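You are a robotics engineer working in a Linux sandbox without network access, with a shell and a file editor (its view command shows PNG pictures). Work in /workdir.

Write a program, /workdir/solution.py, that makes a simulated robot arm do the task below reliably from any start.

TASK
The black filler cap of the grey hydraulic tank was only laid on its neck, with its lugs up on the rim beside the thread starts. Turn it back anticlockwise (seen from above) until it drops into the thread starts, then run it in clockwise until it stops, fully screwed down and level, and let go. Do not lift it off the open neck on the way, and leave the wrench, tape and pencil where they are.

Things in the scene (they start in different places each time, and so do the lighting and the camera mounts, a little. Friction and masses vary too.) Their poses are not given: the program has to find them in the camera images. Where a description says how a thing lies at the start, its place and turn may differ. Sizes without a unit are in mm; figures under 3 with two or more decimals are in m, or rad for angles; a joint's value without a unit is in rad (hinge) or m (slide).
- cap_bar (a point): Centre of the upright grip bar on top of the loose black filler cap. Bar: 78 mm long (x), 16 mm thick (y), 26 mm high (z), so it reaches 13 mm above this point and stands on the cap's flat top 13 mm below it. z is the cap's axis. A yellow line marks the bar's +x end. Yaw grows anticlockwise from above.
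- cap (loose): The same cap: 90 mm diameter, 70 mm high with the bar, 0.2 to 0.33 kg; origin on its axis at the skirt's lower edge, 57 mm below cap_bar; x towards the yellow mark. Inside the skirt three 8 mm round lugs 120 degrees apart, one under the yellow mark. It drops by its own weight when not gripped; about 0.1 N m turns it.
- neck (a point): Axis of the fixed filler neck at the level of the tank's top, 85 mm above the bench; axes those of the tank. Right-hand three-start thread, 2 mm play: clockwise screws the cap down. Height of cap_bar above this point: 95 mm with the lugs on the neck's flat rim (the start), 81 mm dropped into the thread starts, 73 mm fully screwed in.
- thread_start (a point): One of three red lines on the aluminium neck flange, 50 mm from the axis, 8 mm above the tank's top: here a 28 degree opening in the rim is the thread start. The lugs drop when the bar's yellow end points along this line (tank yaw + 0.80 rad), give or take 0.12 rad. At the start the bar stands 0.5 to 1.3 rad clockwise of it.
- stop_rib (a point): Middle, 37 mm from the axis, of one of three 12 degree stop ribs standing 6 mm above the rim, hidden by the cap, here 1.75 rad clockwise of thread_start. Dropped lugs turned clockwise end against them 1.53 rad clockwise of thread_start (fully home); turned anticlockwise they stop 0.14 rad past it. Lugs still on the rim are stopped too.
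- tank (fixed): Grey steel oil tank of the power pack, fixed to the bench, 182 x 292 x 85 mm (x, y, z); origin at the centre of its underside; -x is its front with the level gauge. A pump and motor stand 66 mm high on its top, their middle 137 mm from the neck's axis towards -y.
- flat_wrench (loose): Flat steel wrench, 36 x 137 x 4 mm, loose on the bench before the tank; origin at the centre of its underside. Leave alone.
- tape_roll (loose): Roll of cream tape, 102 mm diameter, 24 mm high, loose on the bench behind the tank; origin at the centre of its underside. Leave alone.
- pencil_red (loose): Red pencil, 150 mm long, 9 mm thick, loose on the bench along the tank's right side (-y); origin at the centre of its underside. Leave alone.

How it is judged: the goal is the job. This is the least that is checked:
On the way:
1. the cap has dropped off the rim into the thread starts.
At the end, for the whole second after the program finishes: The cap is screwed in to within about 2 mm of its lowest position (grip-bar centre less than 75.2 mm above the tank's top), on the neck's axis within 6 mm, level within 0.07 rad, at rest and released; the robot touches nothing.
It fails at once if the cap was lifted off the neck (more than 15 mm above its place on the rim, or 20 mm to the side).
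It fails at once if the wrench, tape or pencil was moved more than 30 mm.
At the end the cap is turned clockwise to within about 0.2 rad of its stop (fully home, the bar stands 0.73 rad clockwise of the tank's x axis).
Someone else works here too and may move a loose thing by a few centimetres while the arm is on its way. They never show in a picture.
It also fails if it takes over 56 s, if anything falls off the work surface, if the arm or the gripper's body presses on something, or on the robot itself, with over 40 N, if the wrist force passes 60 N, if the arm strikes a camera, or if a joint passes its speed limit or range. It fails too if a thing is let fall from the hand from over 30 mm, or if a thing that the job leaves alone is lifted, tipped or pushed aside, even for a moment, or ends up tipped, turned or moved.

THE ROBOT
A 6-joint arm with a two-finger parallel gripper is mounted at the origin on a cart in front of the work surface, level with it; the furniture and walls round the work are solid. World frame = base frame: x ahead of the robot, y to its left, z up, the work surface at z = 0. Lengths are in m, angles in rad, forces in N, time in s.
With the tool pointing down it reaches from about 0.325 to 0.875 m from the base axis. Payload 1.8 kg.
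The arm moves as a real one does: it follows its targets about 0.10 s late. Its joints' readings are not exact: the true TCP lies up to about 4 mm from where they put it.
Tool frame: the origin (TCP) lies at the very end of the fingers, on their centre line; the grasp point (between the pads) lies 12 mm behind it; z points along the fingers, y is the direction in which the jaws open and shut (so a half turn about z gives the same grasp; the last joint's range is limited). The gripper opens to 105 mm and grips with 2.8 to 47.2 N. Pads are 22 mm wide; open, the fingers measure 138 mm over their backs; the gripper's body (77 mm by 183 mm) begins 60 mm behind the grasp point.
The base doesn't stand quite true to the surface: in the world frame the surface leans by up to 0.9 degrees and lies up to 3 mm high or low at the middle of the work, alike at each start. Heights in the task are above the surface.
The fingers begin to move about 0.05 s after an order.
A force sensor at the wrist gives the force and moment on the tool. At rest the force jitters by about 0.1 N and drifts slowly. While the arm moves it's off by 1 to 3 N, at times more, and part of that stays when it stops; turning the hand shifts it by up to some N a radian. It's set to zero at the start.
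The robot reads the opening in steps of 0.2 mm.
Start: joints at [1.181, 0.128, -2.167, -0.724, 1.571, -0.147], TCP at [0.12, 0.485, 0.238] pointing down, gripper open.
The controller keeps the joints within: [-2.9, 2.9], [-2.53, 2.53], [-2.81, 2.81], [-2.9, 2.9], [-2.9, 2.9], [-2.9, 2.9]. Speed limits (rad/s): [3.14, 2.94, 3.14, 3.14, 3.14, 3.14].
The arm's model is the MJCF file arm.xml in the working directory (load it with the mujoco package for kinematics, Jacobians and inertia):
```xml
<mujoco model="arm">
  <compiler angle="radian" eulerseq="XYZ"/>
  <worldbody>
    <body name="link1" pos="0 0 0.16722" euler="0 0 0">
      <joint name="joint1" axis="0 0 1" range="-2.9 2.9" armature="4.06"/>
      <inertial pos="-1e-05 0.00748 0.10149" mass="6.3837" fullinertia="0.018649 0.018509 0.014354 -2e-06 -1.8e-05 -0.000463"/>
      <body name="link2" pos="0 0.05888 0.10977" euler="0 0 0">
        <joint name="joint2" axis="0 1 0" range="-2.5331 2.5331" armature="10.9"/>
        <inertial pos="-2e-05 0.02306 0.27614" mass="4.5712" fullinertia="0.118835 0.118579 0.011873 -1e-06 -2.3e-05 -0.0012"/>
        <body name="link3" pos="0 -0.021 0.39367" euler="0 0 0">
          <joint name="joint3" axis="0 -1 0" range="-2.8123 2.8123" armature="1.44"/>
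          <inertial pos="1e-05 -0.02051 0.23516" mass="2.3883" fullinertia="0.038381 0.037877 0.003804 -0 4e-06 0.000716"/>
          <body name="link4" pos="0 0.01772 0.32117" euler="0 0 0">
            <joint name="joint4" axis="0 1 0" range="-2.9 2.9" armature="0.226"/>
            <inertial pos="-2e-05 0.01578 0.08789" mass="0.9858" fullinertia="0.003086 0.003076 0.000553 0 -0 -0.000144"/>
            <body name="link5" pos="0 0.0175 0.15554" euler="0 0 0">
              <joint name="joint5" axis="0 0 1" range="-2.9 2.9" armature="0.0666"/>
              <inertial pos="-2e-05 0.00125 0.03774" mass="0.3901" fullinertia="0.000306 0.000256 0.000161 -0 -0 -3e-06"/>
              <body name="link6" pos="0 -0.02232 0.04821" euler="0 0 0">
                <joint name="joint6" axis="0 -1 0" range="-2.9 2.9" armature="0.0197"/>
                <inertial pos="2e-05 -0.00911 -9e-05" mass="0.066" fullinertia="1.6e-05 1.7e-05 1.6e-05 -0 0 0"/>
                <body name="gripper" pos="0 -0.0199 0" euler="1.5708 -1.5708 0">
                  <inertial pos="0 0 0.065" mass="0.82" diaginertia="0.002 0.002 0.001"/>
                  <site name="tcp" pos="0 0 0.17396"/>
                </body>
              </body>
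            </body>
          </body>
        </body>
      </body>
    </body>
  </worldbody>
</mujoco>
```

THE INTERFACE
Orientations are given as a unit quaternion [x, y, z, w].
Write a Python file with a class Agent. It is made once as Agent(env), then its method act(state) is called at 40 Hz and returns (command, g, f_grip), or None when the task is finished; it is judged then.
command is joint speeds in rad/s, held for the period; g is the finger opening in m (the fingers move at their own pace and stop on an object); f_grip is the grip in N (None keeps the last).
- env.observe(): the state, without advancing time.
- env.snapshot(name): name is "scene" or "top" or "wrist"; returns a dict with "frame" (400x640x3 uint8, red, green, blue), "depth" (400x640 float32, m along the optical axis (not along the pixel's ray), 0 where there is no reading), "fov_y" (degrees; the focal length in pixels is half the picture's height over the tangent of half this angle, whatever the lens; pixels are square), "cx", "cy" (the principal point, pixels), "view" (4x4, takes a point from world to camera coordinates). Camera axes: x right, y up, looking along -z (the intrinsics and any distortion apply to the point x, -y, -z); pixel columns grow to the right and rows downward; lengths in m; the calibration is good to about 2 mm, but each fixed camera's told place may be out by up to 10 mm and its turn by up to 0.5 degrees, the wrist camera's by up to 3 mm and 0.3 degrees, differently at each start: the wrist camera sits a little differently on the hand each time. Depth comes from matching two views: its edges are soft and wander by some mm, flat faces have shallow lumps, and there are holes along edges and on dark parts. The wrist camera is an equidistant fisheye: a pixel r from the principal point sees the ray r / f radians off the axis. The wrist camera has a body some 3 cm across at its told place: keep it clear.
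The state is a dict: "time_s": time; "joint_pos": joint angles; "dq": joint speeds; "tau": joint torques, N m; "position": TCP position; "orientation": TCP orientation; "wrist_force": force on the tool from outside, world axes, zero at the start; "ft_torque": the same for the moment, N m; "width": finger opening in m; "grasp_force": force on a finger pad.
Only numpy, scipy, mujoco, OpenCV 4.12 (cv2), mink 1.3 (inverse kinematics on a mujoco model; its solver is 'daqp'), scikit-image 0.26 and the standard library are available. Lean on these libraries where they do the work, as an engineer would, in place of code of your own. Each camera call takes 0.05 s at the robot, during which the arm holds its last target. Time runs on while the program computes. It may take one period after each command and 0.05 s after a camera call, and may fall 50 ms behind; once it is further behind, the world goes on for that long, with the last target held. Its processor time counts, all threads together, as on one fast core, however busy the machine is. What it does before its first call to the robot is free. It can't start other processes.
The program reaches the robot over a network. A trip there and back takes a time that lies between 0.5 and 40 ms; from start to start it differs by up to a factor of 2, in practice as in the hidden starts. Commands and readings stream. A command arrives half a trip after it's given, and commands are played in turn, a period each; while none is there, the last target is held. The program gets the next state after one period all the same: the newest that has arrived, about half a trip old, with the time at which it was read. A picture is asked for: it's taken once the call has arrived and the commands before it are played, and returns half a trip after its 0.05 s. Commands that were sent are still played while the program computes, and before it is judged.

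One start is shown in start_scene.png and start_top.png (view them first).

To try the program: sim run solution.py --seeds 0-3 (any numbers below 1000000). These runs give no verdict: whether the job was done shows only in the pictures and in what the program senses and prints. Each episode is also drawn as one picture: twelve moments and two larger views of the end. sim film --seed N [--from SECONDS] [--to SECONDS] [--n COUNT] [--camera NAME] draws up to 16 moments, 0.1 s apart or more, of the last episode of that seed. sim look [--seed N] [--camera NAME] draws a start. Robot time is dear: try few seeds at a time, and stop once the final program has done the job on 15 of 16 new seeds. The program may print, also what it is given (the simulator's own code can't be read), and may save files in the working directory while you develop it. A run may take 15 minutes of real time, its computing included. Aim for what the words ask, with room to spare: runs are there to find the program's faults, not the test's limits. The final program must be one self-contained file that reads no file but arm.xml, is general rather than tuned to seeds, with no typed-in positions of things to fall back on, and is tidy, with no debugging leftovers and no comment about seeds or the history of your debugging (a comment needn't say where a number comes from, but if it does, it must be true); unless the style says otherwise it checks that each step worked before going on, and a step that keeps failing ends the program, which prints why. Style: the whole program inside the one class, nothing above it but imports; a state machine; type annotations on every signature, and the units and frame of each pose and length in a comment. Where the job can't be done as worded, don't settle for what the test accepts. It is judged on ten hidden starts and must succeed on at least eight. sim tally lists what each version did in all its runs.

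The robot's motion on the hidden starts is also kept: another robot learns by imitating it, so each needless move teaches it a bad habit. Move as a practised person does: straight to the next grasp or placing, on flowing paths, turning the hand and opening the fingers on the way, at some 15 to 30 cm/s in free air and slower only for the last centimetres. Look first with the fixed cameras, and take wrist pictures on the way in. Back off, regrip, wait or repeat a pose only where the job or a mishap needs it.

View /workdir/start_scene.png

View /workdir/start_top.png

```bash
cd /workdir; ls -la; cat arm.xml; sim --help; sim run --help; sim look --help; sim film --help; nproc; python -V
```

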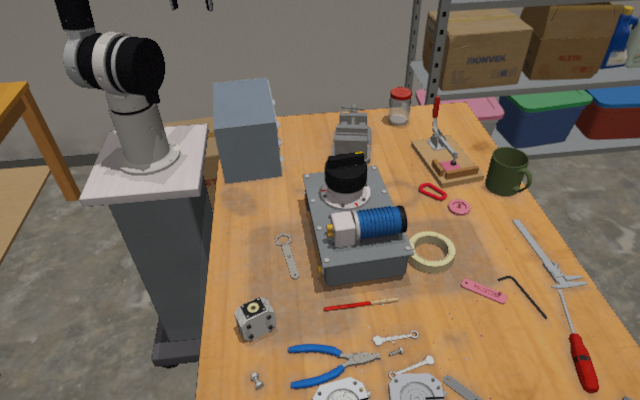

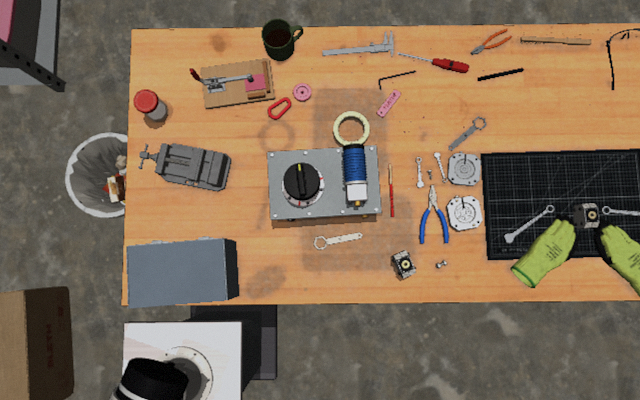

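```text
total 748
drwxr-xr-x  3 agent agent   4096 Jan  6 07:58 .
drwxr-xr-x 23 root  root    4096 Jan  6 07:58 ..
-rw-r--r--  1 agent agent   2089 Jan  1  1970 arm.xml
drwxr-xr-x  2 agent agent   4096 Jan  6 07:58 pics
-rw-r--r--  1 agent agent 330249 Jan  1  1970 start_scene.png
-rw-r--r--  1 agent agent 415663 Jan  1  1970 start_top.png
<mujoco model="arm">
  <compiler angle="radian" eulerseq="XYZ"/>
  <worldbody>
    <body name="link1" pos="0 0 0.16722" euler="0 0 0">
      <joint name="joint1" axis="0 0 1" range="-2.9 2.9" armature="4.06"/>
      <inertial pos="-1e-05 0.00748 0.10149" mass="6.3837" fullinertia="0.018649 0.018509 0.014354 -2e-06 -1.8e-05 -0.000463"/>
      <body name="link2" pos="0 0.05888 0.10977" euler="0 0 0">
        <joint name="joint2" axis="0 1 0" range="-2.5331 2.5331" armature="10.9"/>
        <inertial pos="-2e-05 0.02306 0.27614" mass="4.5712" fullinertia="0.118835 0.118579 0.011873 -1e-06 -2.3e-05 -0.0012"/>
        <body name="link3" pos="0 -0.021 0.39367" euler="0 0 0">
          <joint name="joint3" axis="0 -1 0" range="-2.8123 2.8123" armature="1.44"/>
          <inertial pos="1e-05 -0.02051 0.23516" mass="2.3883" fullinertia="0.038381 0.037877 0.003804 -0 4e-06 0.000716"/>
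          <body name="link4" pos="0 0.01772 0.32117" euler="0 0 0">
            <joint name="joint4" axis="0 1 0" range="-2.9 2.9" armature="0.226"/>
            <inertial pos="-2e-05 0.01578 0.08789" mass="0.9858" fullinertia="0.003086 0.003076 0.000553 0 -0 -0.000144"/>
            <body name="link5" pos="0 0.0175 0.15554" euler="0 0 0">
              <joint name="joint5" axis="0 0 1" range="-2.9 2.9" armature="0.0666"/>
              <inertial pos="-2e-05 0.00125 0.03774" mass="0.3901" fullinertia="0.000306 0.000256 0.000161 -0 -0 -3e-06"/>
              <body name="link6" pos="0 -0.02232 0.04821" euler="0 0 0">
                <joint name="joint6" axis="0 -1 0" range="-2.9 2.9" armature="0.0197"/>
                <inertial pos="2e-05 -0.00911 -9e-05" mass="0.066" fullinertia="1.6e-05 1.7e-05 1.6e-05 -0 0 0"/>
                <body name="gripper" pos="0 -0.0199 0" euler="1.5708 -1.5708 0">
                  <inertial pos="0 0 0.065" mass="0.82" diaginertia="0.002 0.002 0.001"/>
                  <site name="tcp" pos="0 0 0.17396"/>
                </body>
              </body>
            </body>
          </body>
        </body>
      </body>
    </body>
  </worldbody>
</mujoco>usage: sim [-h] {run,look,film,tally} ...

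positional arguments:
  {run,look,film,tally}

options:
  -h, --help            show this help message and exit
usage: sim run [-h] [--seeds SEEDS] [--film] program

positional arguments:
  program

options:
  -h, --help     show this help message and exit
  --seeds SEEDS
  --film
usage: sim look [-h] [--seed SEED] [--camera CAMERA]

options:
  -h, --help       show this help message and exit
  --seed SEED
  --camera CAMERA
usage: sim film [-h] [--seed SEED] [--from START] [--to STOP] [--n N]
                [--camera CAMERA]

options:
  -h, --help       show this help message and exit
  --seed SEED
  --from START
  --to STOP
  --n N
  --camera CAMERA
4
Python 3.13.15
```

```bash
cd /workdir; mkdir -p dev data; cat > dev/probe.py <<'E'
import numpy as np, pickle, time, os
class Agent:
    def __init__(s, env):
        s.env=env
    def act(s, st):
        d={n:s.env.snapshot(n) for n in ("scene","top","wrist")}
        d['st']=st
        print(st)
        for n in ("scene","top","wrist"):
            print(n,{k:v for k,v in d[n].items() if k not in('frame','depth')})
        k=len([f for f in os.listdir('data') if f.startswith('p')])
        pickle.dump(d,open(f'data/p{k}.pkl','wb'))
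        return None
E
sim run dev/probe.py --seeds 0-3; ls data pics
```

```text
seed 0: ran (1.47 s)
  peaks (forces smoothed over 0.04 s; joint_speed as a share of its limit): {'wrist_N': 0.01, 'joint_speed': 0.0}
  printed:
    {'time_s': 0.0, 'joint_pos': array([ 1.18127702,  0.1288061 , -2.16785481, -0.72373529,  1.57079743,
           -0.14674597]), 'dq': array([ 1.24900238e-03, -4.94987215e-04, -2.70717268e-03, -3.55474521e-05,
           -2.05039076e-03, -3.29328079e-04]), 'tau': array([ 1.64706931e-01, -1.68902672e+01,  1.91509007e+01, -3.30881267e+00,
            7.92550626e-04,  9.36129853e-03]), 'position': array([0.11999465, 0.48481716, 0.23759849]), 'orientation': array([ 7.87525919e-01,  6.16280612e-01, -9.25637006e-04,  5.25996650e-04]), 'wrist_force': array([0., 0., 0.]), 'ft_torque': array([-7.46959113e-05, -1.05099534e-03,  6.35758009e-04]), 'grasp_force': 0.0, 'width': 0.105336}
    scene {'fov_y': 47.545649377147996, 'cx': 328.8170460745194, 'cy': 197.15700674220193, 'view': array([[ 0.98692608, -0.16010289, -0.01854646, -0.52283175],
           [ 0.11944269,  0.64927334,  0.75111755,  0.11950303],
           [-0.10821437, -0.74351274,  0.65990791, -1.26150296],
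           [ 0.        ,  0.        ,  0.        ,  1.        ]])}
    top {'fov_y': 42.34604195713926, 'cx': 325.9353726686005, 'cy': 198.83361546108128, 'view': array([[-1.95325862e-04, -9.99994906e-01, -3.18598225e-03,
            -3.92788607e-01],
           [ 9.90265687e-01, -6.36880122e-04,  1.39188591e-01,
            -5.06929635e-01],
           [-1.39189911e-01, -3.12778177e-03,  9.90260767e-01,
            -1.37558312e+00],
           [ 0.00000000e+00,  0.00000000e+00,  0.00000000e+00,
             1.00000000e+00]])}
    wrist {'fov_y': 58.54710217129667, 'cx': 321.3896542159016, 'cy': 195.63973294062464, 'view': array([[ 9.70501520e-01, -2.41094917e-01,  2.02636473e-04,
             4.25055991e-03],
           [ 2.29371152e-01,  9.23049213e-01, -3.08818758e-01,
            -4.35091181e-01],
           [ 7.42675892e-02,  2.99755552e-01,  9.51120883e-01,
            -5.52725549e-01],
           [ 0.00000000e+00,  0.00000000e+00,  0.00000000e+00,
             1.00000000e+00]])}
seed 1: ran (1.47 s)
  peaks (forces smoothed over 0.04 s; joint_speed as a share of its limit): {'wrist_N': 0.01, 'joint_speed': 0.0}
  printed:
    {'time_s': 0.0, 'joint_pos': array([ 1.18129846,  0.12882575, -2.16788472, -0.72375663,  1.57080348,
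           -0.14668926]), 'dq': array([-0.00038546,  0.0006572 , -0.00235857,  0.00084978,  0.00249782,
            0.00173299]), 'tau': array([  0.16970256, -16.92047576,  19.16230251,  -3.30539151,
             0.02624919,   0.02159924]), 'position': array([0.11997963, 0.4848119 , 0.23757986]), 'orientation': array([ 7.87536778e-01,  6.16266712e-01, -9.39372674e-04,  5.30375731e-04]), 'wrist_force': array([0., 0., 0.]), 'ft_torque': array([0.01218163, 0.00812062, 0.00459017]), 'grasp_force': 0.0, 'width': 0.105336}
    scene {'fov_y': 47.545649377147996, 'cx': 328.8170460745194, 'cy': 197.15700674220193, 'view': array([[ 0.98544959, -0.16983105,  0.00682015, -0.56590206],
           [ 0.10725582,  0.65248092,  0.75017653,  0.11417565],
           [-0.13185329, -0.73852966,  0.66120243, -1.23092833],
           [ 0.        ,  0.        ,  0.        ,  1.        ]])}
    top {'fov_y': 42.34604195713926, 'cx': 325.9353726686005, 'cy': 198.83361546108128, 'view': array([[-1.90614895e-02, -9.99813577e-01, -3.07751771e-03,
            -3.96277596e-01],
           [ 9.93166533e-01, -1.92890538e-02,  1.15100694e-01,
            -4.74973990e-01],
           [-1.15138599e-01, -8.62496926e-04,  9.93349062e-01,
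            -1.37947097e+00],
           [ 0.00000000e+00,  0.00000000e+00,  0.00000000e+00,
             1.00000000e+00]])}
    wrist {'fov_y': 58.54710217129667, 'cx': 321.3896542159016, 'cy': 195.63973294062464, 'view': array([[ 9.70501520e-01, -2.41094917e-01,  2.02636473e-04,
             4.25054674e-03],
           [ 2.29371152e-01,  9.23049213e-01, -3.08818758e-01,
            -4.35090332e-01],
           [ 7.42675892e-02,  2.99755552e-01,  9.51120883e-01,
            -5.52728860e-01],
           [ 0.00000000e+00,  0.00000000e+00,  0.00000000e+00,
             1.00000000e+00]])}
seed 2: ran (1.47 s)
  peaks (forces smoothed over 0.04 s; joint_speed as a share of its limit): {'wrist_N': 0.01, 'joint_speed': 0.0}
  printed:
    {'time_s': 0.0, 'joint_pos': array([ 1.18132732,  0.12882648, -2.16787093, -0.72373729,  1.57078016,
           -0.14667206]), 'dq': array([-0.00068021, -0.0008185 ,  0.0011628 ,  0.00180093,  0.00135256,
           -0.00206727]), 'tau': array([ 1.64789689e-01, -1.69407823e+01,  1.91500005e+01, -3.30927192e+00,
            2.88288220e-03, -1.64477324e-02]), 'position': array([0.11997095, 0.48481503, 0.23758168]), 'orientation': array([ 7.87533175e-01,  6.16271310e-01, -9.36324182e-04,  5.42088992e-04]), 'wrist_force': array([0., 0., 0.]), 'ft_torque': array([-0.000187  ,  0.00176973,  0.00133454]), 'grasp_force': 0.0, 'width': 0.105336}
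    scene {'fov_y': 47.545649377147996, 'cx': 328.8170460745194, 'cy': 197.15700674220193, 'view': array([[ 0.9882668 , -0.15224154,  0.012298  , -0.53098941],
           [ 0.09268026,  0.66172775,  0.74399378,  0.14340899],
           [-0.12140469, -0.73412458,  0.66807336, -1.25401545],
           [ 0.        ,  0.        ,  0.        ,  1.        ]])}
    top {'fov_y': 42.34604195713926, 'cx': 325.9353726686005, 'cy': 198.83361546108128, 'view': array([[-0.0297749 , -0.99947505, -0.01277063, -0.38855038],
           [ 0.99005782, -0.03124672,  0.13714651, -0.50473366],
           [-0.13747356, -0.00856014,  0.99046845, -1.40609389],
           [ 0.        ,  0.        ,  0.        ,  1.        ]])}
    wrist {'fov_y': 58.54710217129667, 'cx': 321.3896542159016, 'cy': 195.63973294062464, 'view': array([[ 9.70501520e-01, -2.41094917e-01,  2.02636473e-04,
             4.25157836e-03],
           [ 2.29371152e-01,  9.23049213e-01, -3.08818758e-01,
            -4.35085568e-01],
           [ 7.42675892e-02,  2.99755552e-01,  9.51120883e-01,
            -5.52731170e-01],
           [ 0.00000000e+00,  0.00000000e+00,  0.00000000e+00,
             1.00000000e+00]])}
seed 3: ran (1.49 s)
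  peaks (forces smoothed over 0.04 s; joint_speed as a share of its limit): {'wrist_N': 0.01, 'joint_speed': 0.0}
  printed:
    {'time_s': 0.0, 'joint_pos': array([ 1.18130653,  0.12882263, -2.16789234, -0.72373973,  1.57083234,
           -0.14670056]), 'dq': array([-1.06945303e-03,  1.42148322e-03, -8.15678445e-05,  2.27142507e-03,
           -5.46526607e-04, -1.51222466e-03]), 'tau': array([ 1.45508574e-01, -1.69748993e+01,  1.91448106e+01, -3.28342679e+00,
            1.37537461e-02, -3.15709884e-03]), 'position': array([0.11996736, 0.48480893, 0.23757459]), 'orientation': array([ 7.87530812e-01,  6.16274316e-01, -9.55811723e-04,  5.23127010e-04]), 'wrist_force': array([0., 0., 0.]), 'ft_torque': array([-0.00958992,  0.00150205,  0.00731064]), 'grasp_force': 0.0, 'width': 0.105336}
    scene {'fov_y': 47.545649377147996, 'cx': 328.8170460745194, 'cy': 197.15700674220193, 'view': array([[ 0.99189035, -0.12385304,  0.0285298 , -0.5224476 ],
           [ 0.06055408,  0.65787633,  0.75068764,  0.13334188],
           [-0.11174403, -0.74287223,  0.660041  , -1.25371983],
           [ 0.        ,  0.        ,  0.        ,  1.        ]])}
    top {'fov_y': 42.34604195713926, 'cx': 325.9353726686005, 'cy': 198.83361546108128, 'view': array([[-0.01224919, -0.99990192, -0.00679033, -0.4026148 ],
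           [ 0.99240109, -0.01298823,  0.12235759, -0.49029219],
           [-0.12243379, -0.00523995,  0.99246285, -1.40447631],
           [ 0.        ,  0.        ,  0.        ,  1.        ]])}
    wrist {'fov_y': 58.54710217129667, 'cx': 321.3896542159016, 'cy': 195.63973294062464, 'view': array([[ 9.70501381e-01, -2.41095476e-01,  2.02774457e-04,
             4.25109316e-03],
           [ 2.29371728e-01,  9.23049082e-01, -3.08818721e-01,
            -4.35089304e-01],
           [ 7.42676256e-02,  2.99755506e-01,  9.51120895e-01,
            -5.52727252e-01],
           [ 0.00000000e+00,  0.00000000e+00,  0.00000000e+00,
             1.00000000e+00]])}
4 run
data:
p0.pkl
p1.pkl
p2.pkl
p3.pkl

pics:
```

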